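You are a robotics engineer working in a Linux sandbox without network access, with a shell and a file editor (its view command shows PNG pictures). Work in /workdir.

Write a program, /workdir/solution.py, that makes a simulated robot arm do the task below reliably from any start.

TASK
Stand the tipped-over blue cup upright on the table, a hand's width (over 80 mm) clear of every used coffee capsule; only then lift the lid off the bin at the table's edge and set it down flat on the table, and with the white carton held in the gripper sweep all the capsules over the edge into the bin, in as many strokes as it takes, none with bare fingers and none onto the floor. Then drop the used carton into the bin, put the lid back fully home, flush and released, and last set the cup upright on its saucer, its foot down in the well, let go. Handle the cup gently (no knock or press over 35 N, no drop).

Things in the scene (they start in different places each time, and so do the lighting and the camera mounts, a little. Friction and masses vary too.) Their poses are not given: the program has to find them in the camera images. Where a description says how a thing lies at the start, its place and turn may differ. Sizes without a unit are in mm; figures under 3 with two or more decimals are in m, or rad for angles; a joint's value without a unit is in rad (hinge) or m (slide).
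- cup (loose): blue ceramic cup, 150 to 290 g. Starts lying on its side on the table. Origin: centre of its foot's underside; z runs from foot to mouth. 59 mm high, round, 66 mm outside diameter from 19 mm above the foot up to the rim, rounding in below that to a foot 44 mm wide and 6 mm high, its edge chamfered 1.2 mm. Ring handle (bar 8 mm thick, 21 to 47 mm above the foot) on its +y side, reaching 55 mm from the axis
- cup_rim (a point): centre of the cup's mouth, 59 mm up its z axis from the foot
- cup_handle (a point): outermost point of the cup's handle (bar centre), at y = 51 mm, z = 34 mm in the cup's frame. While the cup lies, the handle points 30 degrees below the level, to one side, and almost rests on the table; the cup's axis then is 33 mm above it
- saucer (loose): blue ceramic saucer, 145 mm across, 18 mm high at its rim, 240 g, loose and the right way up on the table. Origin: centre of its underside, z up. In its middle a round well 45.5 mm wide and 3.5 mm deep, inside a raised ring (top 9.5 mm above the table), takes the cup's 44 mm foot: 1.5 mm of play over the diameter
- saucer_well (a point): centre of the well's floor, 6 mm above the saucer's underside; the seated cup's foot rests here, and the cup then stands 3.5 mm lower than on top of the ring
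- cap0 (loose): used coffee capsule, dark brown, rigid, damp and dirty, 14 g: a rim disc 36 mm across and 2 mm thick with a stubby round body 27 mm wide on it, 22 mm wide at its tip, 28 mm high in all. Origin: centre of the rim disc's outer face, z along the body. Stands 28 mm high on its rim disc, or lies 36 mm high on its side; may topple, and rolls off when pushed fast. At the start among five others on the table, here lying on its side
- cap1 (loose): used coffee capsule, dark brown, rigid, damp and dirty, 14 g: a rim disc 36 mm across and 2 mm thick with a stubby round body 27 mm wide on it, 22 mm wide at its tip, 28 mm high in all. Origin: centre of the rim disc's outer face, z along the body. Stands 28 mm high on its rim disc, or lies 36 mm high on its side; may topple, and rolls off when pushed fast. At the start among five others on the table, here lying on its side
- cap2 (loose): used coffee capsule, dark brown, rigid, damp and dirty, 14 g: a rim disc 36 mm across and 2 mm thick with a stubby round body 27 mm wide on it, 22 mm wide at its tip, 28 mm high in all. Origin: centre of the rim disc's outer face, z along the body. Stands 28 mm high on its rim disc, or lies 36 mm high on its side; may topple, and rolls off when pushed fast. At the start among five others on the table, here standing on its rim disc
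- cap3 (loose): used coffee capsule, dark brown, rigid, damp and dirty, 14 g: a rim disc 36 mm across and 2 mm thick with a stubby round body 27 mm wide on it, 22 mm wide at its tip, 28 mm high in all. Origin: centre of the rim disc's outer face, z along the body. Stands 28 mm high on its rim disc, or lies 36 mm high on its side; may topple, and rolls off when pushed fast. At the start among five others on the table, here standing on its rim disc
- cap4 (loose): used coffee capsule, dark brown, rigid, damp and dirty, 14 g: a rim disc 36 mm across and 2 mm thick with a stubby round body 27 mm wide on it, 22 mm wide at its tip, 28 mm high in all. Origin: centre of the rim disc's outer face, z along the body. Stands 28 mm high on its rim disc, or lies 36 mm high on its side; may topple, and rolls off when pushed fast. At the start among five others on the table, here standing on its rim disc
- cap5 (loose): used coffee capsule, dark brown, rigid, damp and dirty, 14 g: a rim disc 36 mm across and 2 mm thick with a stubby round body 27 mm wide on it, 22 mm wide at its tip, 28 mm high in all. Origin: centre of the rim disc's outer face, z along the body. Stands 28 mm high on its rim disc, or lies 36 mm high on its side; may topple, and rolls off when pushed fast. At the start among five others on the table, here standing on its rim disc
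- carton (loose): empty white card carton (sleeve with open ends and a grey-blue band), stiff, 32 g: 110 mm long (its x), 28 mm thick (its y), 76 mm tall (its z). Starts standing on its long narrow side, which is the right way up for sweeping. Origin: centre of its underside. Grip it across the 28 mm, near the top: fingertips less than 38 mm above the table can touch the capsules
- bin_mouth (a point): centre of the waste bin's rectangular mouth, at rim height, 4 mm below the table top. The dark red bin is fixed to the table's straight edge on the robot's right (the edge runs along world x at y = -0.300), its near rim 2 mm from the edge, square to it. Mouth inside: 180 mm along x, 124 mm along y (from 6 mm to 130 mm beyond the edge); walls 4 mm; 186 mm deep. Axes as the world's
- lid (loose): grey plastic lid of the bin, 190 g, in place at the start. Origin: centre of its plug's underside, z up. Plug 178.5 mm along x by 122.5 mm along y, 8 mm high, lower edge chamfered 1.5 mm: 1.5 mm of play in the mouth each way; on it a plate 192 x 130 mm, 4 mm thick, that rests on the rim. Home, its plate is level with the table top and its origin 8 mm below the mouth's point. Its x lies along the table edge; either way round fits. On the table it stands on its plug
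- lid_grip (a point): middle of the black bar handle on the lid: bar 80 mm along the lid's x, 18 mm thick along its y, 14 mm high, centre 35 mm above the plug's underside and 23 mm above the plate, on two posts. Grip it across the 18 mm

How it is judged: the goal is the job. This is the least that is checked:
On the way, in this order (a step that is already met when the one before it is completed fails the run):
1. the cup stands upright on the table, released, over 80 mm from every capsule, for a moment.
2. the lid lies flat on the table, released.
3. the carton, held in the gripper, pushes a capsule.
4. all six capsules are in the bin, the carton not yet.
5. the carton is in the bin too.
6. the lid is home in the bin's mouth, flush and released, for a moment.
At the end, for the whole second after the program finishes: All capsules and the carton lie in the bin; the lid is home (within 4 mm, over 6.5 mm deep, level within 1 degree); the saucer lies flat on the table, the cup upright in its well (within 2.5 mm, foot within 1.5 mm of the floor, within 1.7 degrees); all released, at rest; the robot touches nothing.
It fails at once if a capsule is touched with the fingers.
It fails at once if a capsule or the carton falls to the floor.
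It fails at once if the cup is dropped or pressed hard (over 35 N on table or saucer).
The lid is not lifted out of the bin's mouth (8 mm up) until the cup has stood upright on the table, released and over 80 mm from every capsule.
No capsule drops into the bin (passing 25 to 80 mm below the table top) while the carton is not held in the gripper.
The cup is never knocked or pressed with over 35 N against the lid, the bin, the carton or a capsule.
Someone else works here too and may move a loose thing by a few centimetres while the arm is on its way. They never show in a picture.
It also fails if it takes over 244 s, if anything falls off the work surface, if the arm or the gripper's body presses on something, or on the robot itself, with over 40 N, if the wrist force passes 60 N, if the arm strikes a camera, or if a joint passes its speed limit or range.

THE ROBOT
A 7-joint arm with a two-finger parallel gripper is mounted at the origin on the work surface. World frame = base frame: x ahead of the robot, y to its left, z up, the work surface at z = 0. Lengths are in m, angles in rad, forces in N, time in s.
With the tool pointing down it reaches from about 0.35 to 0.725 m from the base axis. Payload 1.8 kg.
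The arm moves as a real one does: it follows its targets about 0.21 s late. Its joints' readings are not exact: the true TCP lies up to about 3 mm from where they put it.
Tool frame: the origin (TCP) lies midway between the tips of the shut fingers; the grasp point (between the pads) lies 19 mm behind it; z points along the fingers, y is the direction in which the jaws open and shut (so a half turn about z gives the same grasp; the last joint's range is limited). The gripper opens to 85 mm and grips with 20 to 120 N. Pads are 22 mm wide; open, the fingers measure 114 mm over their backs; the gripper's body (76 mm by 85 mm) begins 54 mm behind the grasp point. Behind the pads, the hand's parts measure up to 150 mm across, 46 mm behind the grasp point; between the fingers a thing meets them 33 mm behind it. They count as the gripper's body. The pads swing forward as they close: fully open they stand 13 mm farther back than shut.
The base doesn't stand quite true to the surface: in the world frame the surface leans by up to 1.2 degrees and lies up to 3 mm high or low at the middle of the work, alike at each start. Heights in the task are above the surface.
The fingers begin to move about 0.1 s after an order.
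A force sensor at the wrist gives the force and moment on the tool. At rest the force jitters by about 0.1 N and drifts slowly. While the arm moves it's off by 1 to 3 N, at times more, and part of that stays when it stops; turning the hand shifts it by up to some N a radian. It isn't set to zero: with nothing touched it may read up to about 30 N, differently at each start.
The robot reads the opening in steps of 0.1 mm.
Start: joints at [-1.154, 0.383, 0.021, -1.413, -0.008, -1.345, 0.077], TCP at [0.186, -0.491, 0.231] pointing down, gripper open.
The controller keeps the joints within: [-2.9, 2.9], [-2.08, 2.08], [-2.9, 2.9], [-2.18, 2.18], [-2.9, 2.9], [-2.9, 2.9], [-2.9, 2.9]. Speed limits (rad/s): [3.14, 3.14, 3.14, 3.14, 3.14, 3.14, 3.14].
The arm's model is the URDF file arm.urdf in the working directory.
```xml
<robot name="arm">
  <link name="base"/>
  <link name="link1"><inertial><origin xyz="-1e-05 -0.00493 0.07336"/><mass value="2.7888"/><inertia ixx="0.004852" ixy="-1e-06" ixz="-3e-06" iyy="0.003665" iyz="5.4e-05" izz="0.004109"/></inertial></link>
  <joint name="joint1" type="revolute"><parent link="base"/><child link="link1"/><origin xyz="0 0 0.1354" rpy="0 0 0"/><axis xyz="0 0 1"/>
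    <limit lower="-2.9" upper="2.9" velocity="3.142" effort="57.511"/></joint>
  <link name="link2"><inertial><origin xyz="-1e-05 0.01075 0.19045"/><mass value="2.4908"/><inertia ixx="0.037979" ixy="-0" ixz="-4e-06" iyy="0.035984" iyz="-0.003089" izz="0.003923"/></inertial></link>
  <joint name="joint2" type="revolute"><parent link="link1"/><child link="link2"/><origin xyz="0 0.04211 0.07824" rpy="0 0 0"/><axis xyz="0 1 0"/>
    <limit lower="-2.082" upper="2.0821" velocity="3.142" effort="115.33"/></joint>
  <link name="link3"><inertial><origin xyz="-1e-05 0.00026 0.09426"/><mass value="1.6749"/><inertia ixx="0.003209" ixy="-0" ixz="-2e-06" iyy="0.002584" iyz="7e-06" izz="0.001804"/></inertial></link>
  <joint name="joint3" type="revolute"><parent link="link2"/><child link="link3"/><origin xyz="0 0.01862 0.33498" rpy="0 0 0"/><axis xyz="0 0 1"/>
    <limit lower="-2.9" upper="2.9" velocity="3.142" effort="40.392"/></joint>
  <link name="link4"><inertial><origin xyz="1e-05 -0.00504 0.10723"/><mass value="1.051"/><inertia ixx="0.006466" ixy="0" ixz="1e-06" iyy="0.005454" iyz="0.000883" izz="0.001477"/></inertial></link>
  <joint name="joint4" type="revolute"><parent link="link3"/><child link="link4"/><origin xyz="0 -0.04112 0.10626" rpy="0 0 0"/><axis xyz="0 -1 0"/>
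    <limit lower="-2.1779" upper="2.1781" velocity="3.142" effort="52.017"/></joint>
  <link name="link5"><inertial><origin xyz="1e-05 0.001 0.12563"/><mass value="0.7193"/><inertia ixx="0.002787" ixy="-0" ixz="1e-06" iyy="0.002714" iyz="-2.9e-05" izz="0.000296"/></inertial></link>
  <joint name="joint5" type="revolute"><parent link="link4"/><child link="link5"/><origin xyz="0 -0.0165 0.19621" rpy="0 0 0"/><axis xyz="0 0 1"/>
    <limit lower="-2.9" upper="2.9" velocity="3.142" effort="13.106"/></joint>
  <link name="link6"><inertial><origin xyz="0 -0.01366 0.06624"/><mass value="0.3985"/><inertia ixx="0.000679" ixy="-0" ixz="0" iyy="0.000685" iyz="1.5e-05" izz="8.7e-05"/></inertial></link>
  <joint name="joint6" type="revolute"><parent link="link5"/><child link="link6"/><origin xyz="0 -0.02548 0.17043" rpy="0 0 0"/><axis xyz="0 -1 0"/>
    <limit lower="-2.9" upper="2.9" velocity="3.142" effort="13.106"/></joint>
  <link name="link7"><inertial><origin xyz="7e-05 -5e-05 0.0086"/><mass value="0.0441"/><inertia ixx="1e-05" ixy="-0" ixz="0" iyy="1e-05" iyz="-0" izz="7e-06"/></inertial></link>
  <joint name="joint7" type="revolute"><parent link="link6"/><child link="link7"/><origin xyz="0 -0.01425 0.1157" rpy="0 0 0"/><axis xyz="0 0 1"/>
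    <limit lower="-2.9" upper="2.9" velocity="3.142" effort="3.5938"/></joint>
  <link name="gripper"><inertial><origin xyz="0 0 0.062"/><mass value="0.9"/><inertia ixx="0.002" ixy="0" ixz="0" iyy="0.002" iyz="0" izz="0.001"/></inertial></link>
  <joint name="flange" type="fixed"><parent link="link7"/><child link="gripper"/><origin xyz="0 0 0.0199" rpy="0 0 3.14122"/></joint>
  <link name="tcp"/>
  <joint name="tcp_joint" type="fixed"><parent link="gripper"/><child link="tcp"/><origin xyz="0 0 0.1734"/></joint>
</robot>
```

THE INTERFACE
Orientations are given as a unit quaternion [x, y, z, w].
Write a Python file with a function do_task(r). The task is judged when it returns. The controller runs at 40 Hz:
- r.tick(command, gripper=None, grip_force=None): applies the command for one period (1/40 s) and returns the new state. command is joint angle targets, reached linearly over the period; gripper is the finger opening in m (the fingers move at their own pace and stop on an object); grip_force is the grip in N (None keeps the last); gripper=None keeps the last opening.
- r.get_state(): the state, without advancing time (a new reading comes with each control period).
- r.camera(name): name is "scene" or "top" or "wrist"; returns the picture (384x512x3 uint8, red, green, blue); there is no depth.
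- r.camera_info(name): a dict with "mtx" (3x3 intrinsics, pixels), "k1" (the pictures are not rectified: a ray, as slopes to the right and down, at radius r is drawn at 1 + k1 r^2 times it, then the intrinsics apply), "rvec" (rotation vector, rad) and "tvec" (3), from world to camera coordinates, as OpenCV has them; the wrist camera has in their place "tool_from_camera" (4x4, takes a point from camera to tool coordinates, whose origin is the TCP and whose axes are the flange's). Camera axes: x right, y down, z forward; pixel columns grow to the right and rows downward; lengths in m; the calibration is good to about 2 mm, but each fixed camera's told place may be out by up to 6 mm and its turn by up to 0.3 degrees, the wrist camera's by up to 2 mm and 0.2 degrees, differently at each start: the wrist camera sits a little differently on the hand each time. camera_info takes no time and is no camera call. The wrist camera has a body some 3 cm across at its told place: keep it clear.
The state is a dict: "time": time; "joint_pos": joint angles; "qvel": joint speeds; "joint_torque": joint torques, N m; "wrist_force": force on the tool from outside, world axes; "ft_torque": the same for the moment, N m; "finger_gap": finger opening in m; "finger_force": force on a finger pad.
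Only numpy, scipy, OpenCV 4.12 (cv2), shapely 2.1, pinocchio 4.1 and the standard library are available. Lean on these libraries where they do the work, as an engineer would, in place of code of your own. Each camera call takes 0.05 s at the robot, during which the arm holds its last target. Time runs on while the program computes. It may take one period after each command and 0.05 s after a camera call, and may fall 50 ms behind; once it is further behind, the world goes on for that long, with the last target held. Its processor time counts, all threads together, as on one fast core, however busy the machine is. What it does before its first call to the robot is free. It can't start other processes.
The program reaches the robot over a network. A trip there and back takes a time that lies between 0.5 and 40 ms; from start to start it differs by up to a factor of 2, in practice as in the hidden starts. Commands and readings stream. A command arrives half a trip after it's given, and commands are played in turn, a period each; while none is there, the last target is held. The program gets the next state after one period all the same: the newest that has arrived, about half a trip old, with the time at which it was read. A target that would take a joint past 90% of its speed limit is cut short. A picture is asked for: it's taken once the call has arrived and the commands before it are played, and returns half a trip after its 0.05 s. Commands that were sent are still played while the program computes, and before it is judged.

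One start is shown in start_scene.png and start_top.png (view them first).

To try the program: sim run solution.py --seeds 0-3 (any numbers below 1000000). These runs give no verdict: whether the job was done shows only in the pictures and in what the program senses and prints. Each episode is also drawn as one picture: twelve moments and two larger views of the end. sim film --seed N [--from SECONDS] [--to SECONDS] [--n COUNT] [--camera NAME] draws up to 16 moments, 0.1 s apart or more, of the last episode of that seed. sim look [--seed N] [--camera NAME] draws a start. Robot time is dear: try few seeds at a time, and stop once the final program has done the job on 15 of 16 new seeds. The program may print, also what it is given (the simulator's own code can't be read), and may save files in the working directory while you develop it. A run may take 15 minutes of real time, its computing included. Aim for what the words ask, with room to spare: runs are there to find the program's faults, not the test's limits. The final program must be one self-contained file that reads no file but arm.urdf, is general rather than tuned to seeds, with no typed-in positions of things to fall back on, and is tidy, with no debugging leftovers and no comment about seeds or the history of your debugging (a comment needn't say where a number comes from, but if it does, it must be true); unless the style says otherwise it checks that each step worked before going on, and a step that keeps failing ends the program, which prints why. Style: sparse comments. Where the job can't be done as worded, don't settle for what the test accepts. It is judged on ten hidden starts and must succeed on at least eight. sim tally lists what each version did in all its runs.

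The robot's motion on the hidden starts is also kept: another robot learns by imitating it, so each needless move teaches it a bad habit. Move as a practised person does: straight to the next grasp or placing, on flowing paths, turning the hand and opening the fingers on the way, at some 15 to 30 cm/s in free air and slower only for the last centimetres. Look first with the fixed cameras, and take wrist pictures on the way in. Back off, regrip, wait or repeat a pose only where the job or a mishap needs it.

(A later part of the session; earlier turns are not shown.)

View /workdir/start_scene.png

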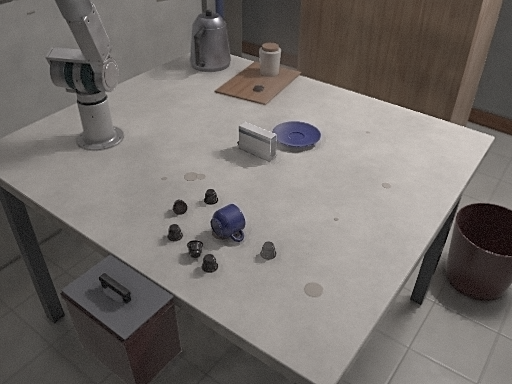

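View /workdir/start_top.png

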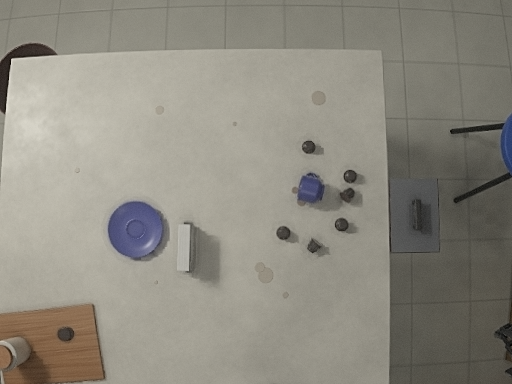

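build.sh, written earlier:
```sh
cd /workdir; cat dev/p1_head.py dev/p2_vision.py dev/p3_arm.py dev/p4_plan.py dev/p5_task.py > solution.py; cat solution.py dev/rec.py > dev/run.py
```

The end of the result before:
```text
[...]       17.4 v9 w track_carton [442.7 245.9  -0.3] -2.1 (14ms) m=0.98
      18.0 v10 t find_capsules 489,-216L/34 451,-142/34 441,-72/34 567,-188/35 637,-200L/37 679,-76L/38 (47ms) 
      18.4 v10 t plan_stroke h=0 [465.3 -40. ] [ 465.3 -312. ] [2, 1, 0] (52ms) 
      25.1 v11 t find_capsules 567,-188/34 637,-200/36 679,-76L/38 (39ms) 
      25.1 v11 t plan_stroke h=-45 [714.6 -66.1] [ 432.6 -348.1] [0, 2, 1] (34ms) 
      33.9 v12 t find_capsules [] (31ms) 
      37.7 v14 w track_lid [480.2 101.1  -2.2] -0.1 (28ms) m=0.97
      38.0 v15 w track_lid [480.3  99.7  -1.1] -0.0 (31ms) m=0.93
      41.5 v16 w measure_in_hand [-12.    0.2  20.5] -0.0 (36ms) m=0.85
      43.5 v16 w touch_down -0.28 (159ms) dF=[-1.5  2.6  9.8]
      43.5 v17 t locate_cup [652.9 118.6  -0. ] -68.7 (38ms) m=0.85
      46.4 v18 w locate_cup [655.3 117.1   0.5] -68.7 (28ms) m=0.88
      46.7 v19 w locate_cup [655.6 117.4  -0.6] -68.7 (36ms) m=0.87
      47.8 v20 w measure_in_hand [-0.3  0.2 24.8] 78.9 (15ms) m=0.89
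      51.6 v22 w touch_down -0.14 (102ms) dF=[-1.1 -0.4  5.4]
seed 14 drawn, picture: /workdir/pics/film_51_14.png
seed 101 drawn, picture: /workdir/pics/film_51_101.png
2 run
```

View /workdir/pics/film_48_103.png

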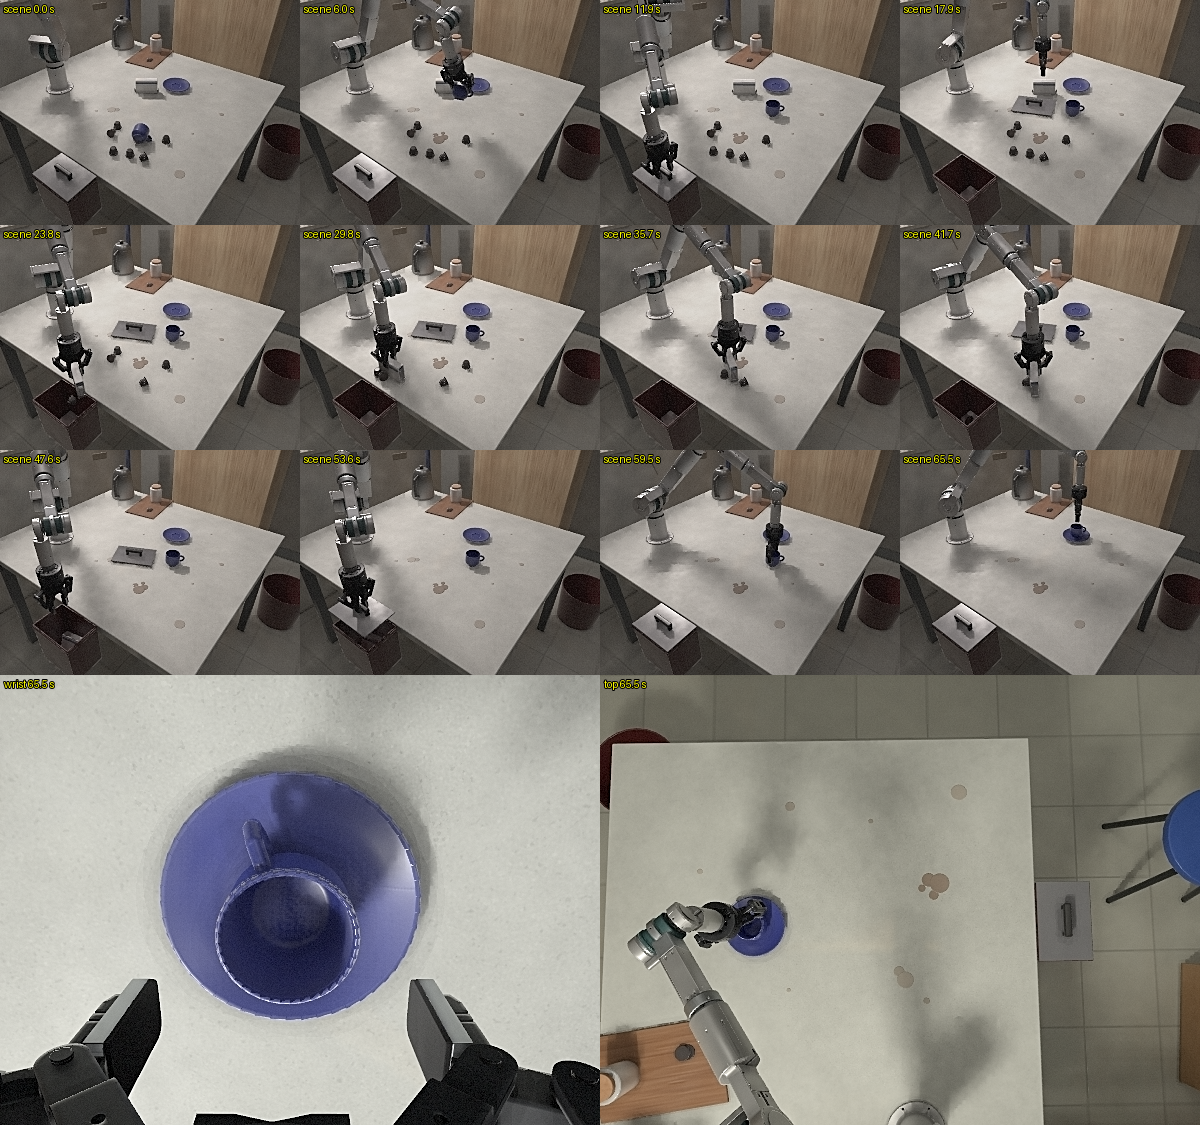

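```bash
cd /workdir; python3 - <<'E'
import sys;sys.path.insert(0,"dev");from ed import *
sub("dev/p5_task.py",("for back in (0, 0.04)) > 0.02:","for back in (0, 0.04)) > 0.035:"))
E
sh dev/build.sh; python3 dev/offline.py 2>&1 | sed 's/\[\[.*\]\]//' | cut -c1-170; awk 'length>120' solution.py | wc -l; python3 dev/speed.py data/run_340.083.pkl; ls -t dev/*.png | head -1
```

```text
q3max 13.0 min6 70.0 v% 48 0 lean 41 clr 136 cup [565. 190.   0.] q [-37. -71. 149.] 132 ms lid [680.  40.] -25  40     [(0, 'ss'), (-40, 'L'), (15, 'ssL')]
q3max 15.0 min6 51.0 v% 44 1 lean 41 clr 31 cup [595. 370.   0.] q [-55. -51. 140.] 140 ms lid [680. 220.] 0  37     [(5, 'sLs'), (-35, 'ss'), (-30, 'L')]
q3max 14.0 min6 72.0 v% 37 2 lean 41 clr 126 cup [595. 265.   0.] q [-33. -81. 148.] 157 ms lid [700. 100.] -25  41     [(-30, 'sL'), (-5, 'L'), (15, 'sss')]
q3max 10.0 min6 69.0 v% 43 3 lean 41 clr 103 cup [310. 295.   0.] q [-36. -74. 151.] 228 ms lid [680. 180.] -25  37     [(-5, 'ss'), (5, 'sL'), (-25, 'Ls')]
q3max 14.0 min6 56.0 v% 39 4 lean 41 clr 124 cup [640. 265.   0.] q [-50. -56. 141.] 183 ms lid [660. 120.] 0  43     [(15, 'sss'), (-40, 's'), (-25, 'L'), (-30, 'L')]
q3max 10.0 min6 69.0 v% 43 5 lean 41 clr 108 cup [295. 370.   0.] q [-38. -71. 150.] 188 ms lid [680. 220.] -25  35     [(-5, 'ss'), (10, 'Ls'), (-25, 'Ls')]
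q3max 11.0 min6 66.0 v% 41 6 lean 41 clr 86 cup [325. 325.   0.] q [-41. -69. 143.] 125 ms lid [620. 220.] 0  49     [(0, 'ss'), (15, 'Ls'), (-20, 'Ls')]
q3max 14.0 min6 65.0 v% 36 7 lean 41 clr 108 cup [655. 280.   0.] q [-41. -67. 146.] 194 ms lid [700. 100.] -25  39     [(-40, 'sL'), (-5, 'Ls'), (10, 'ss')]
q3max 10.0 min6 55.0 v% 50 8 lean 41 clr 46 cup [325. 265.   0.] q [-51. -55. 144.] 140 ms lid [660. 260.] -25  37     [(5, 'sLs'), (-20, 's'), (-35, 'L'), (-25, 's')]
q3max 16.0 min6 44.0 v% 47 9 lean 41 clr 102 cup [595. 310.   0.] q [-61. -44. 138.] 237 ms lid [660. 160.] 0  39     [(-30, 'ss'), (-30, 's'), (-5, 'L'), (10, 'sL')]
q3max 9.0 min6 59.0 v% 43 10 lean 41 clr 62 cup [295. 280.   0.] q [-36. -73. 150.] 286 ms lid [700. 120.] -25  46     [(-30, 'ss'), (10, 's'), (-10, 'L'), (15, 'Ls')]
q3max 12.0 min6 68.0 v% 42 11 lean 41 clr 69 cup [385. 340.   0.] q [-37. -72. 151.] 161 ms lid [680. 160.] -25  38     [(10, 'sss'), (-15, 'Ls'), (-35, 'L')]
q3max 13.0 min6 68.0 v% 40 12 lean 41 clr 81 cup [550. 250.   0.] q [-32. -80. 151.] 191 ms lid [680. 100.] -25  36     [(-50, 'sL'), (-5, 's'), (5, 'sss')]
q3max 10.0 min6 58.0 v% 32 13 lean 41 clr 106 cup [235. 340.   0.] q [-45. -63. 142.] 313 ms lid [680. 200.] 0  43     [(-5, 'sLs'), (-20, 'L'), (-35, 'ss')]
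q3max 12.0 min6 58.0 v% 35 14 lean 41 clr 125 cup [550. 445.   0.] q [-36. -78. 146.] 185 ms lid [620. 260.] -25  45     [(-20, 'Ls'), (15, 's'), (10, 'ss'), (-5, 'L')]
q3max 10.0 min6 54.0 v% 50 15 lean 36 clr 28 cup [325. 250.   0.] q [-45. -53. 142.] 198 ms lid [680. 200.] -25  37     [(15, 'sLs'), (-20, 'sLs')]
q3max 16.0 min6 48.0 v% 53 16 lean 41 clr 177 cup [655. 115.   0.] q [-55. -49. 142.] 139 ms lid [480. 100.] 0  37     [(0, 'ssL'), (-30, 's'), (-55, 'L'), (-40, 'L')]
q3max 13.0 min6 60.0 v% 38 17 lean 41 clr 149 cup [565. 235.   0.] q [-44. -62. 144.] 157 ms lid [640.  80.] 0  47     [(-30, 'ss'), (20, 's'), (-5, 'L'), (20, 'sL')]
q3max 13.0 min6 70.0 v% 47 18 lean 41 clr 124 cup [550. 235.   0.] q [-38. -73. 145.] 139 ms lid [700. 120.] -25  38     [(-45, 'sL'), (0, 'sss'), (-15, 'L')]
q3max 17.0 min6 54.0 v% 52 19 lean 41 clr 72 cup [685. 160.   0.] q [-36. -75. 148.] 121 ms lid [280. 300.] 0  43     [(-30, 'ss'), (5, 'Ls'), (5, 'sL')]
q3max 14.0 min6 51.0 v% 39 20 lean 41 clr 111 cup [655. 250.   0.] q [-53. -51. 147.] 144 ms lid [640. 100.] 0  55     [(-15, 'Ls'), (10, 'L'), (30, 's'), (35, 'ss')]
q3max 13.0 min6 71.0 v% 47 21 lean 41 clr 83 cup [520. 205.   0.] q [-37. -74. 146.] 119 ms lid [700. 120.] -25  42     [(30, 'ss'), (-20, 'Ls'), (0, 'L'), (10, 's')]
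q3max 11.0 min6 57.0 v% 43 22 lean 31 clr 7 cup [295. 325.   0.] q [-31. -65. 146.] 204 ms lid [680. 220.] -25  41     [(-15, 'Ls'), (20, 'Ls'), (20, 'ss')]
q3max 14.0 min6 59.0 v% 39 23 lean 41 clr 80 cup [610. 265.   0.] q [-47. -59. 143.] 144 ms lid [680. 120.] 0  45     [(-20, 'Ls'), (5, 'ss'), (-45, 'L'), (-35, 's')]
q3max 10.0 min6 45.0 v% 53 24 lean 41 clr 102 cup [340. 235.   0.] q [-60. -45. 140.] 143 ms lid [680. 160.] 0  37     [(-20, 'ss'), (-30, 'ss'), (15, 'L'), (15, 'L')]
q3max 14.0 min6 51.0 v% 47 25 lean 41 clr 78 cup [625. 235.   0.] q [-53. -51. 147.] 131 ms lid [700.  60.] -25  50     [(-10, 'Ls'), (25, 'sss'), (-30, 'L')]
q3max 15.0 min6 67.0 v% 44 26 lean 41 clr 142 cup [610. 265.   0.] q [-39. -69. 148.] 109 ms lid [700.  80.] -25  39     [(-35, 'sL'), (-5, 's'), (15, 'Lss')]
q3max 16.0 min6 55.0 v% 49 27 lean 41 clr 55 cup [640. 310.   0.] q [-51. -55. 145.] 196 ms lid [320. 260.] -50  40     [(-20, 'Ls'), (10, 'Ls'), (-30, 'ss')]
q3max 11.0 min6 62.0 v% 33 28 lean 41 clr 37 cup [355. 445.   0.] q [-43. -65. 147.] 190 ms lid [320. 260.] 25  41     [(-20, 'ss'), (10, 'Ls'), (-5, 's'), (10, 'L')]
q3max 14.0 min6 64.0 v% 37 29 lean 41 clr 115 cup [580. 340.   0.] q [-43. -66. 144.] 137 ms lid [680. 200.] 0  39     [(10, 'sLs'), (-10, 's'), (-30, 'sL')]
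0
dev/z.png
```

```bash
cd /workdir; cat > dev/dbg.py <<'E'
src=open("dev/offline.py").read().split("for k in")[0];exec(src)
cs=cup_spots;o=[]
for k in range(30):
  j=Job(Fake(pickle.load(open(f"data/start{k}.pkl","rb"))));a=j.arm
  g=lying_grasp(j.cup,j.obstacles("carton","clutter"));a.plan(Way(g))
  while a.path:a.advance()
  ok=[]
  for i in range(40):
    cup_spots=lambda *x:cs(*x)[i:i+1]
    try:j.plan_standing();ok.append(i)
    except Failure:pass
    if len(ok)>=6:break
  o.append(ok)
print(*o,sep="\n")
E
python3 dev/dbg.py | paste -sd' '
```

View /workdir/dev/z.png

```text
[0, 1, 3, 4, 5, 6] [1, 8, 12, 13, 14, 15] [1, 2, 3, 4, 5, 10] [5, 7, 8, 10, 11, 15] [1, 2, 4, 8, 10, 13] [5, 7, 8, 10, 12, 14] [2, 4, 5, 7, 10, 12] [2, 3, 9, 10, 12, 14] [1, 4, 6, 11, 12, 13] [1, 2, 4, 6, 7, 9] [6, 7, 9, 13, 14, 15] [2, 3, 4, 6, 7, 9] [2, 5, 7, 8, 9, 10] [8, 10, 11, 15, 16, 17] [2, 3, 6, 8, 10, 11] [4, 5, 7, 8, 10, 11] [0, 1, 3, 4, 5, 6] [0, 1, 2, 3, 4, 5] [0, 1, 3, 4, 6, 7] [0, 5, 6, 8, 9, 10] [0, 2, 3, 5, 6, 7] [0, 1, 2, 4, 6, 7] [6, 10, 12, 13, 14, 15] [0, 1, 6, 7, 9, 11] [1, 3, 5, 6, 10, 11] [1, 3, 4, 6, 7, 8] [0, 2, 3, 5, 11, 12] [3, 4, 9, 10, 11] [4, 5, 8, 10, 11] [0, 6, 11, 12, 13, 14]
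```

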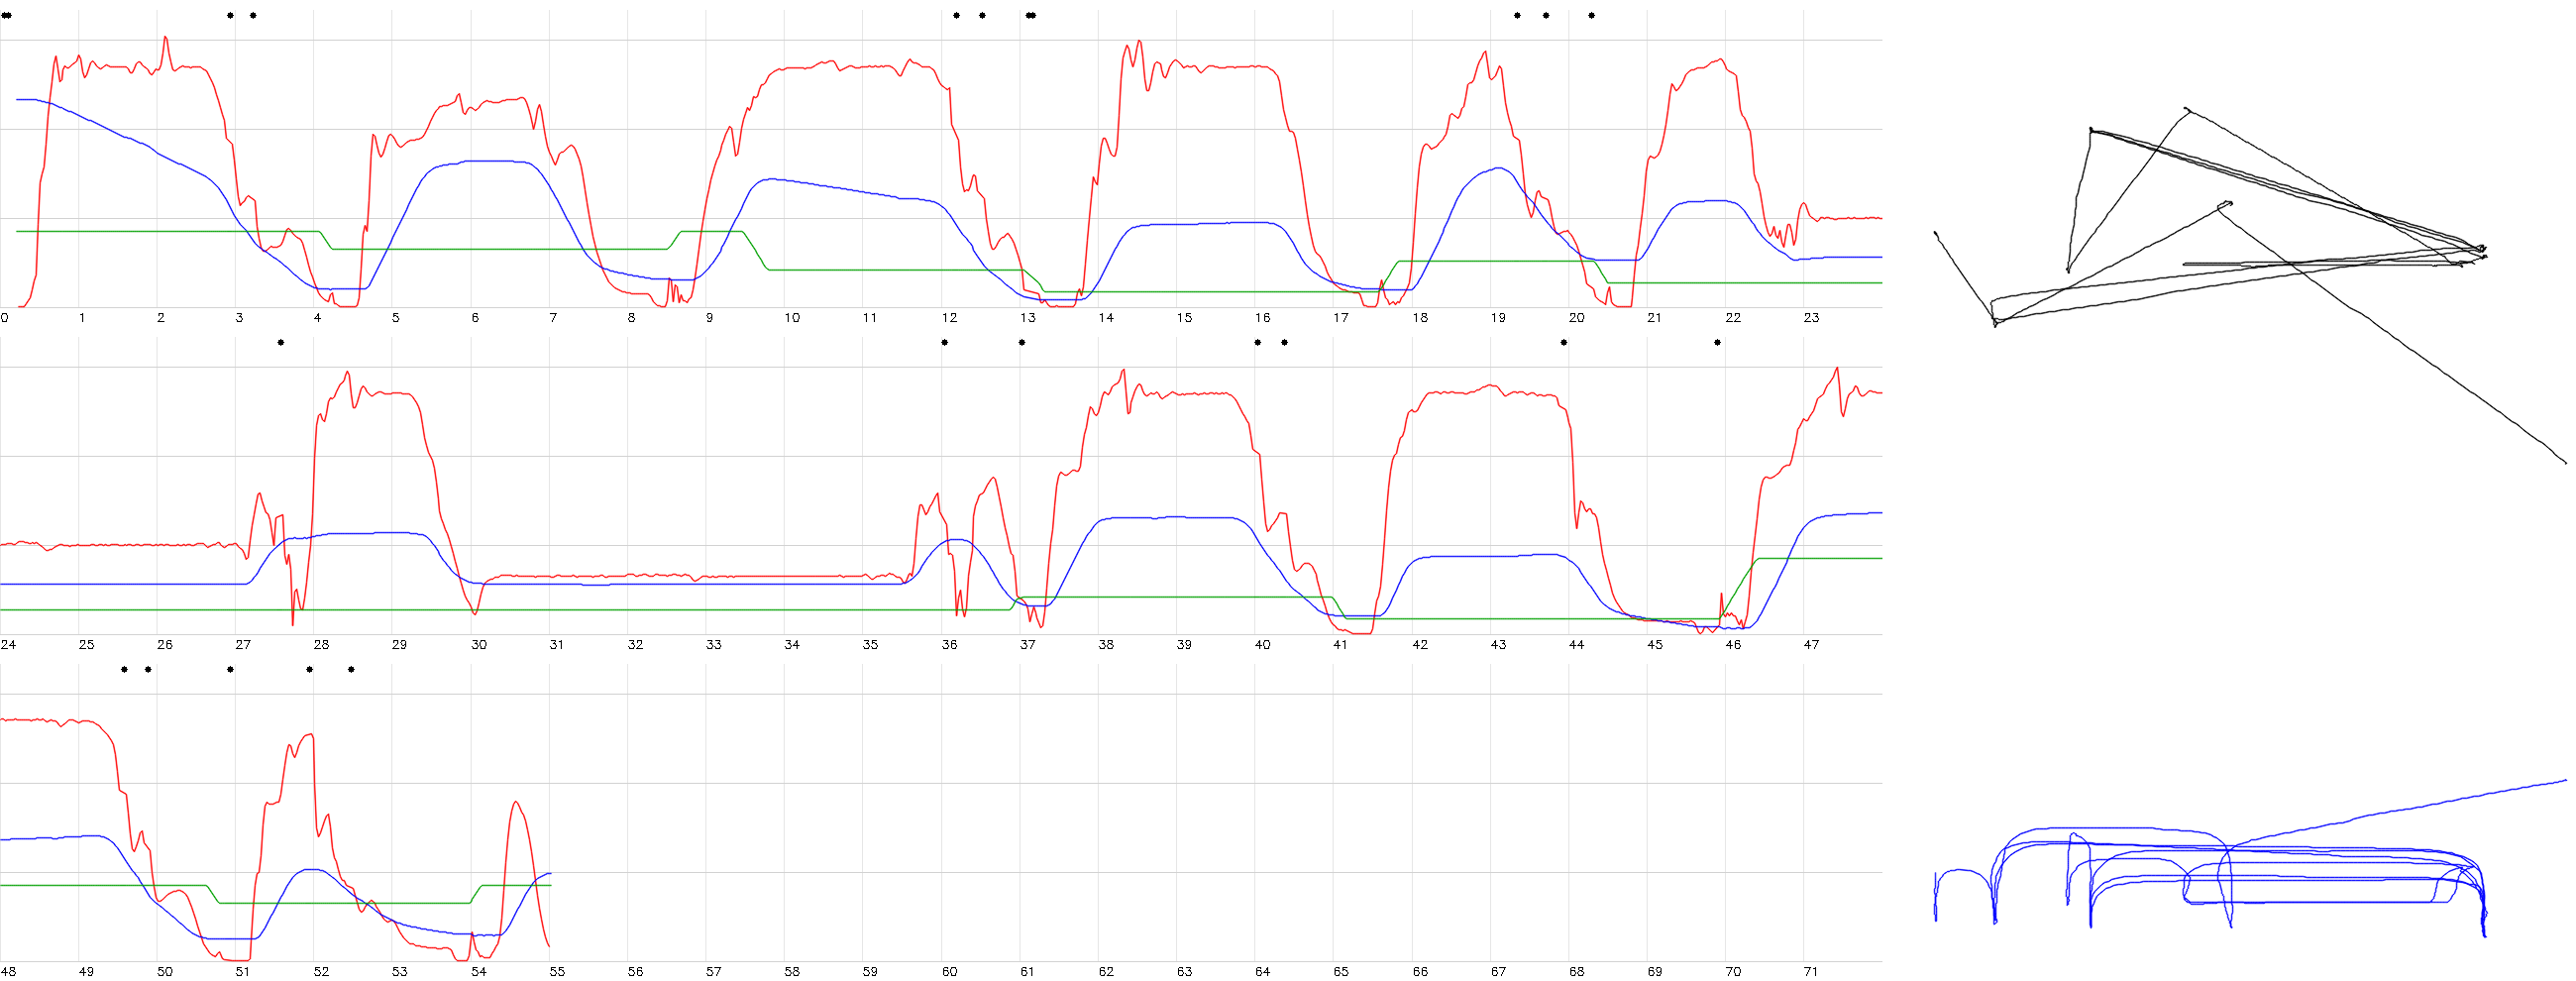

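```bash
cd /workdir; sim run solution.py --seeds 200-203; sim tally | tail -1
cat > dev/ends.py <<'E'
import sys,glob,cv2,numpy as np,os
out=[]
for s in sys.argv[1:]:
    f=max(glob.glob(f"pics/film_*_{s}.png"),key=os.path.getmtime);im=cv2.imread(f);cv2.putText(im,s,(620,1100),0,1.2,(0,255,255),2);out.append(im)
cv2.imwrite("dev/z.png",cv2.resize(np.vstack([np.hstack(out[i:i+2]) for i in range(0,len(out),2)]),None,fx=.83,fy=.83,interpolation=cv2.INTER_AREA))
E
python3 dev/ends.py 200 201 202 203
```

View /workdir/dev/z.png

```text
seed 200: ran (73.45 s, 0.12 s of it while the program computed)
  peaks (forces smoothed over 0.04 s; joint_speed as a share of its limit): {'wrist_N': 11.0, 'joint_speed': 0.46}
seed 201: ran (55.13 s, 0.14 s of it while the program computed)
  peaks (forces smoothed over 0.04 s; joint_speed as a share of its limit): {'wrist_N': 11.75, 'joint_speed': 0.47}
seed 202: ran (62.36 s, 0.17 s of it while the program computed)
  peaks (forces smoothed over 0.04 s; joint_speed as a share of its limit): {'wrist_N': 12.49, 'joint_speed': 0.4}
seed 203: ran (64.59 s, 0.12 s of it while the program computed)
  peaks (forces smoothed over 0.04 s; joint_speed as a share of its limit): {'wrist_N': 12.34, 'joint_speed': 0.46}; upsets: ['carton was moved 23 mm at 6.3 s']
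seed 200 drawn, picture: /workdir/pics/film_55_200.png
seed 201 drawn, picture: /workdir/pics/film_55_201.png
seed 202 drawn, picture: /workdir/pics/film_55_202.png
seed 203 drawn, picture: /workdir/pics/film_55_203.png
4 run
version 10, solution.py as it stands: 4 runs, on seeds 200-203; peak wrist force 12 N, highest fall 176 mm
```

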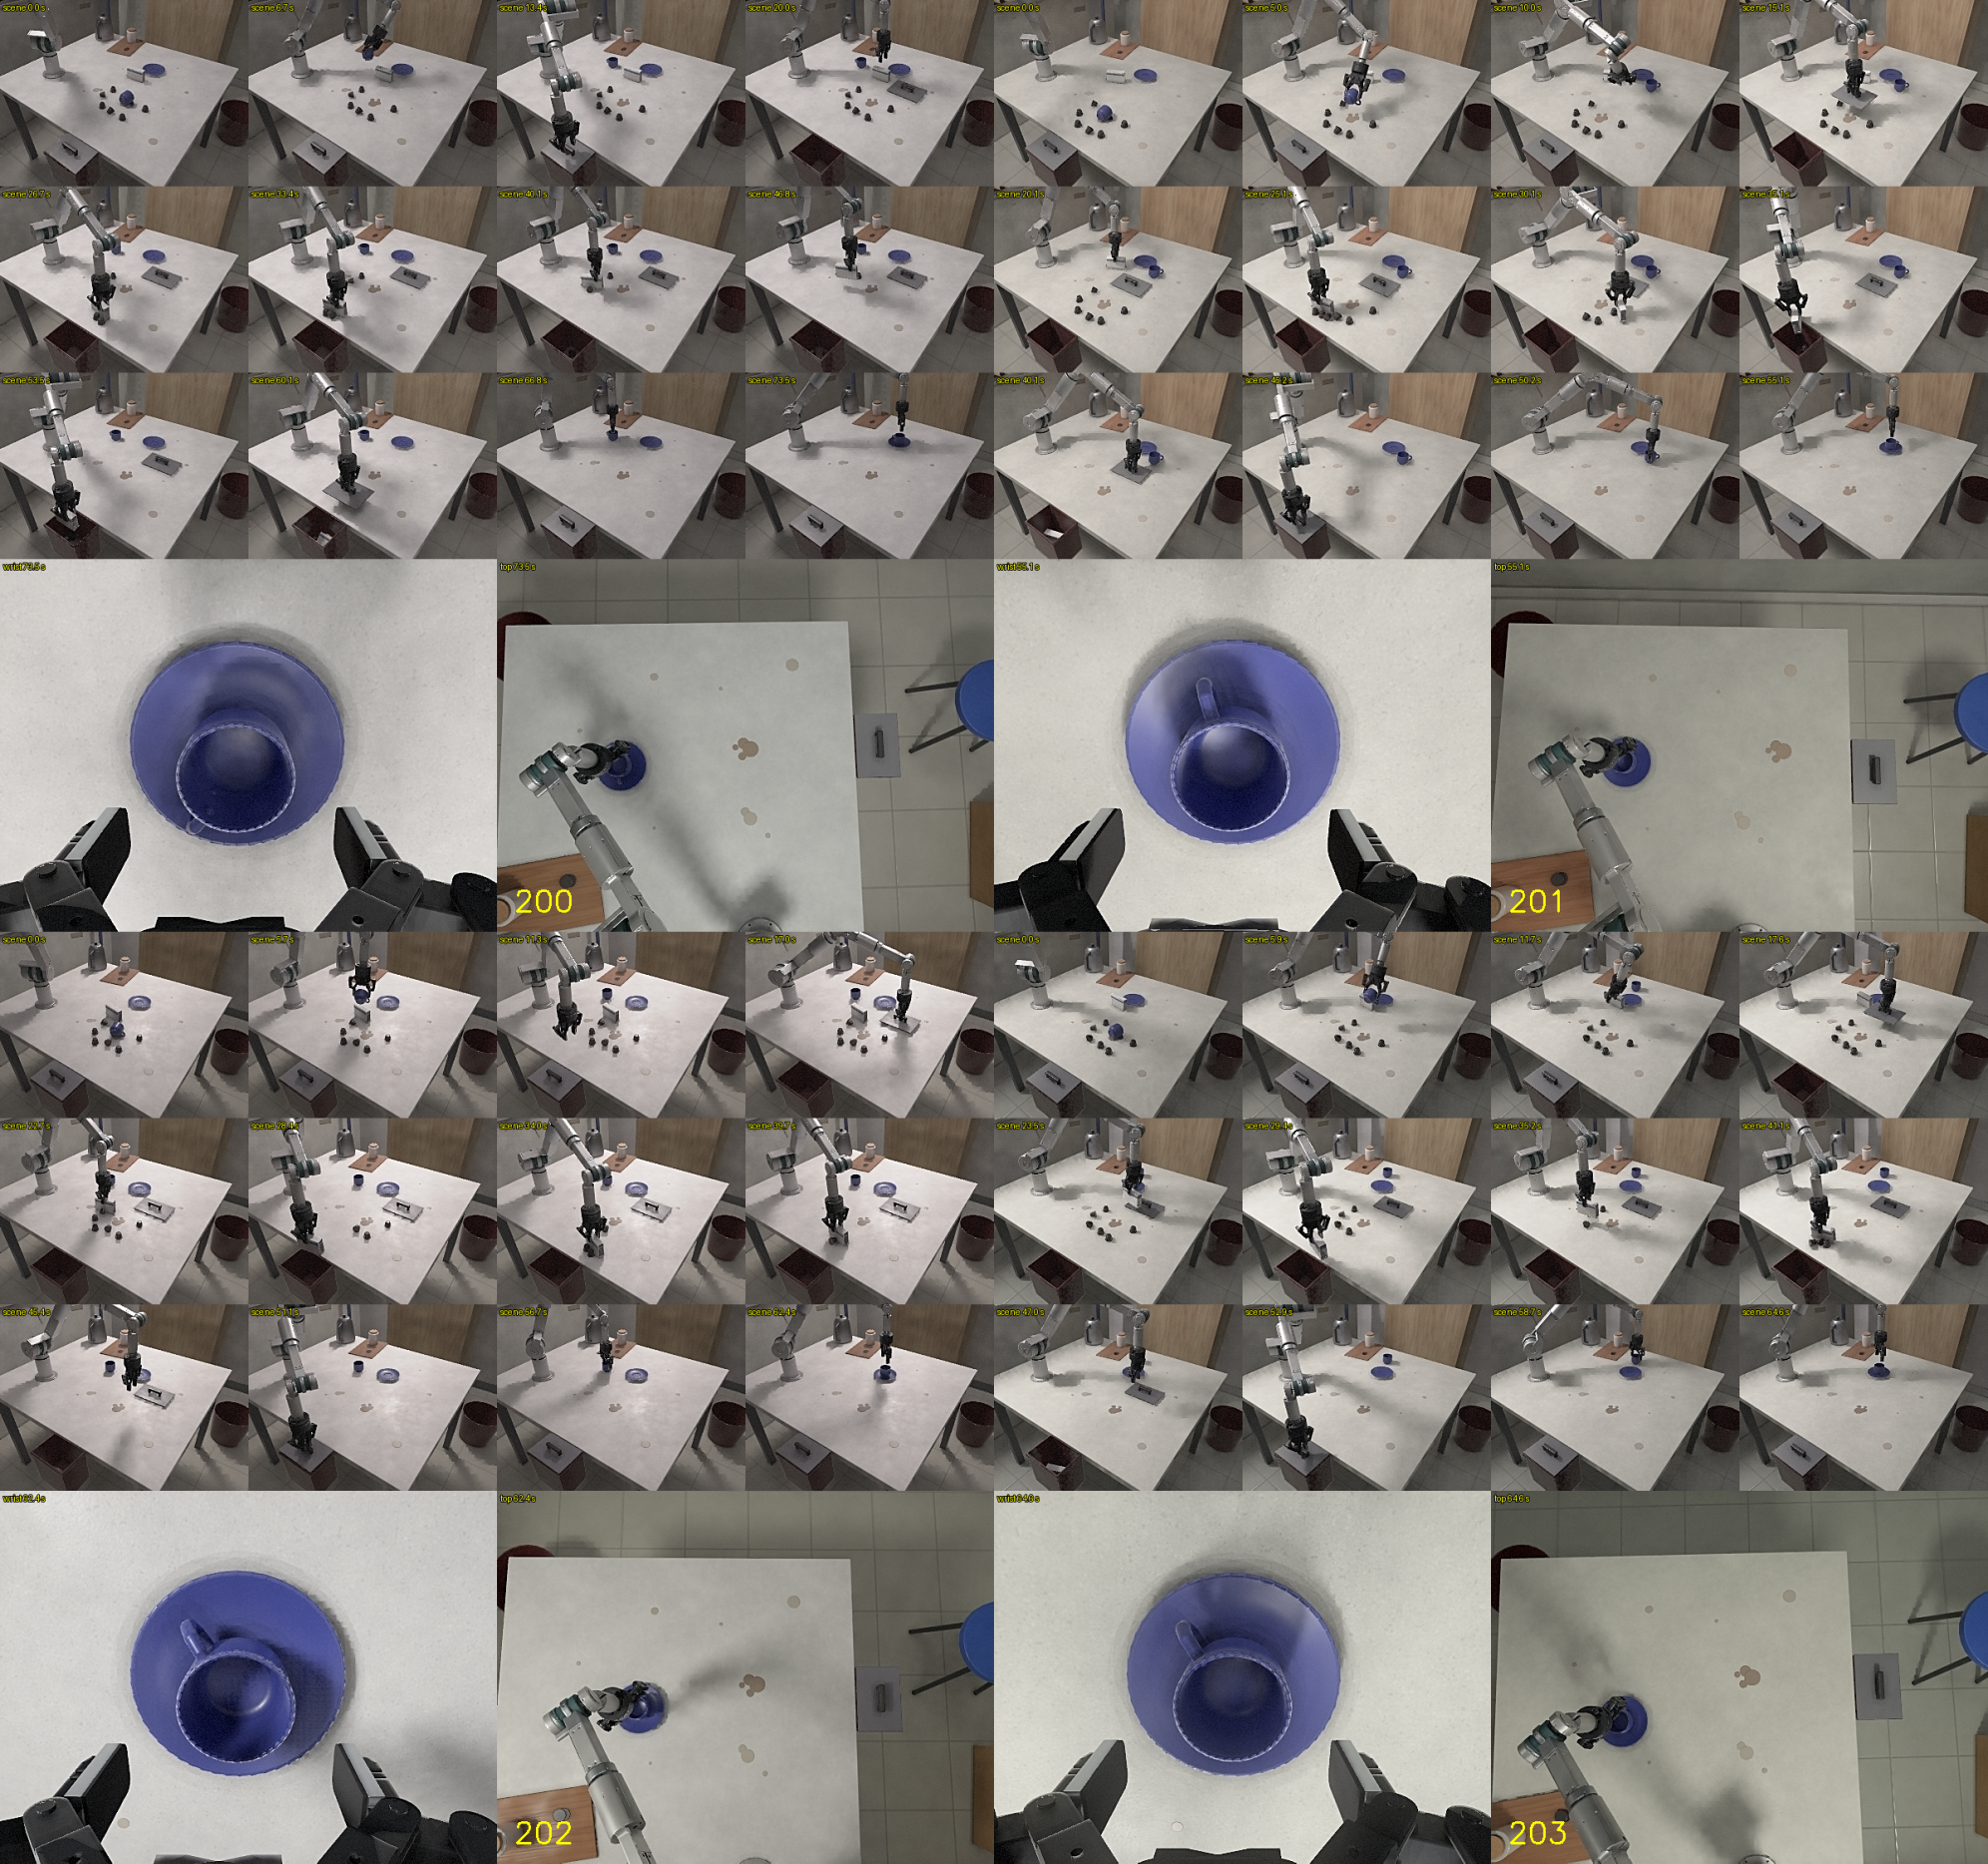

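```bash
cd /workdir; sim run solution.py --seeds 204-207; sim tally | tail -1; python3 dev/ends.py 204 205 206 207
```

View /workdir/dev/z.png

```text
seed 204: ran (60.62 s, 0.17 s of it while the program computed)
  peaks (forces smoothed over 0.04 s; joint_speed as a share of its limit): {'wrist_N': 11.94, 'joint_speed': 0.46}
seed 205: ran (63.96 s, 0.21 s of it while the program computed)
  peaks (forces smoothed over 0.04 s; joint_speed as a share of its limit): {'wrist_N': 11.38, 'joint_speed': 0.48}; upsets: ['carton was moved 21 mm at 6.3 s']
seed 206: ran (62.78 s, 0.16 s of it while the program computed)
  peaks (forces smoothed over 0.04 s; joint_speed as a share of its limit): {'wrist_N': 12.67, 'joint_speed': 0.45}; upsets: ['carton was moved 22 mm at 6.0 s']
seed 207: ran (69.74 s, 0.19 s of it while the program computed)
  peaks (forces smoothed over 0.04 s; joint_speed as a share of its limit): {'wrist_N': 11.69, 'joint_speed': 0.46}; upsets: ['carton was moved 16 mm at 2.6 s']
seed 204 drawn, picture: /workdir/pics/film_59_204.png
seed 205 drawn, picture: /workdir/pics/film_59_205.png
seed 206 drawn, picture: /workdir/pics/film_59_206.png
seed 207 drawn, picture: /workdir/pics/film_59_207.png
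4 run
version 10, solution.py as it stands: 8 runs, on seeds 200-207; peak wrist force 13 N, highest fall 176 mm
```

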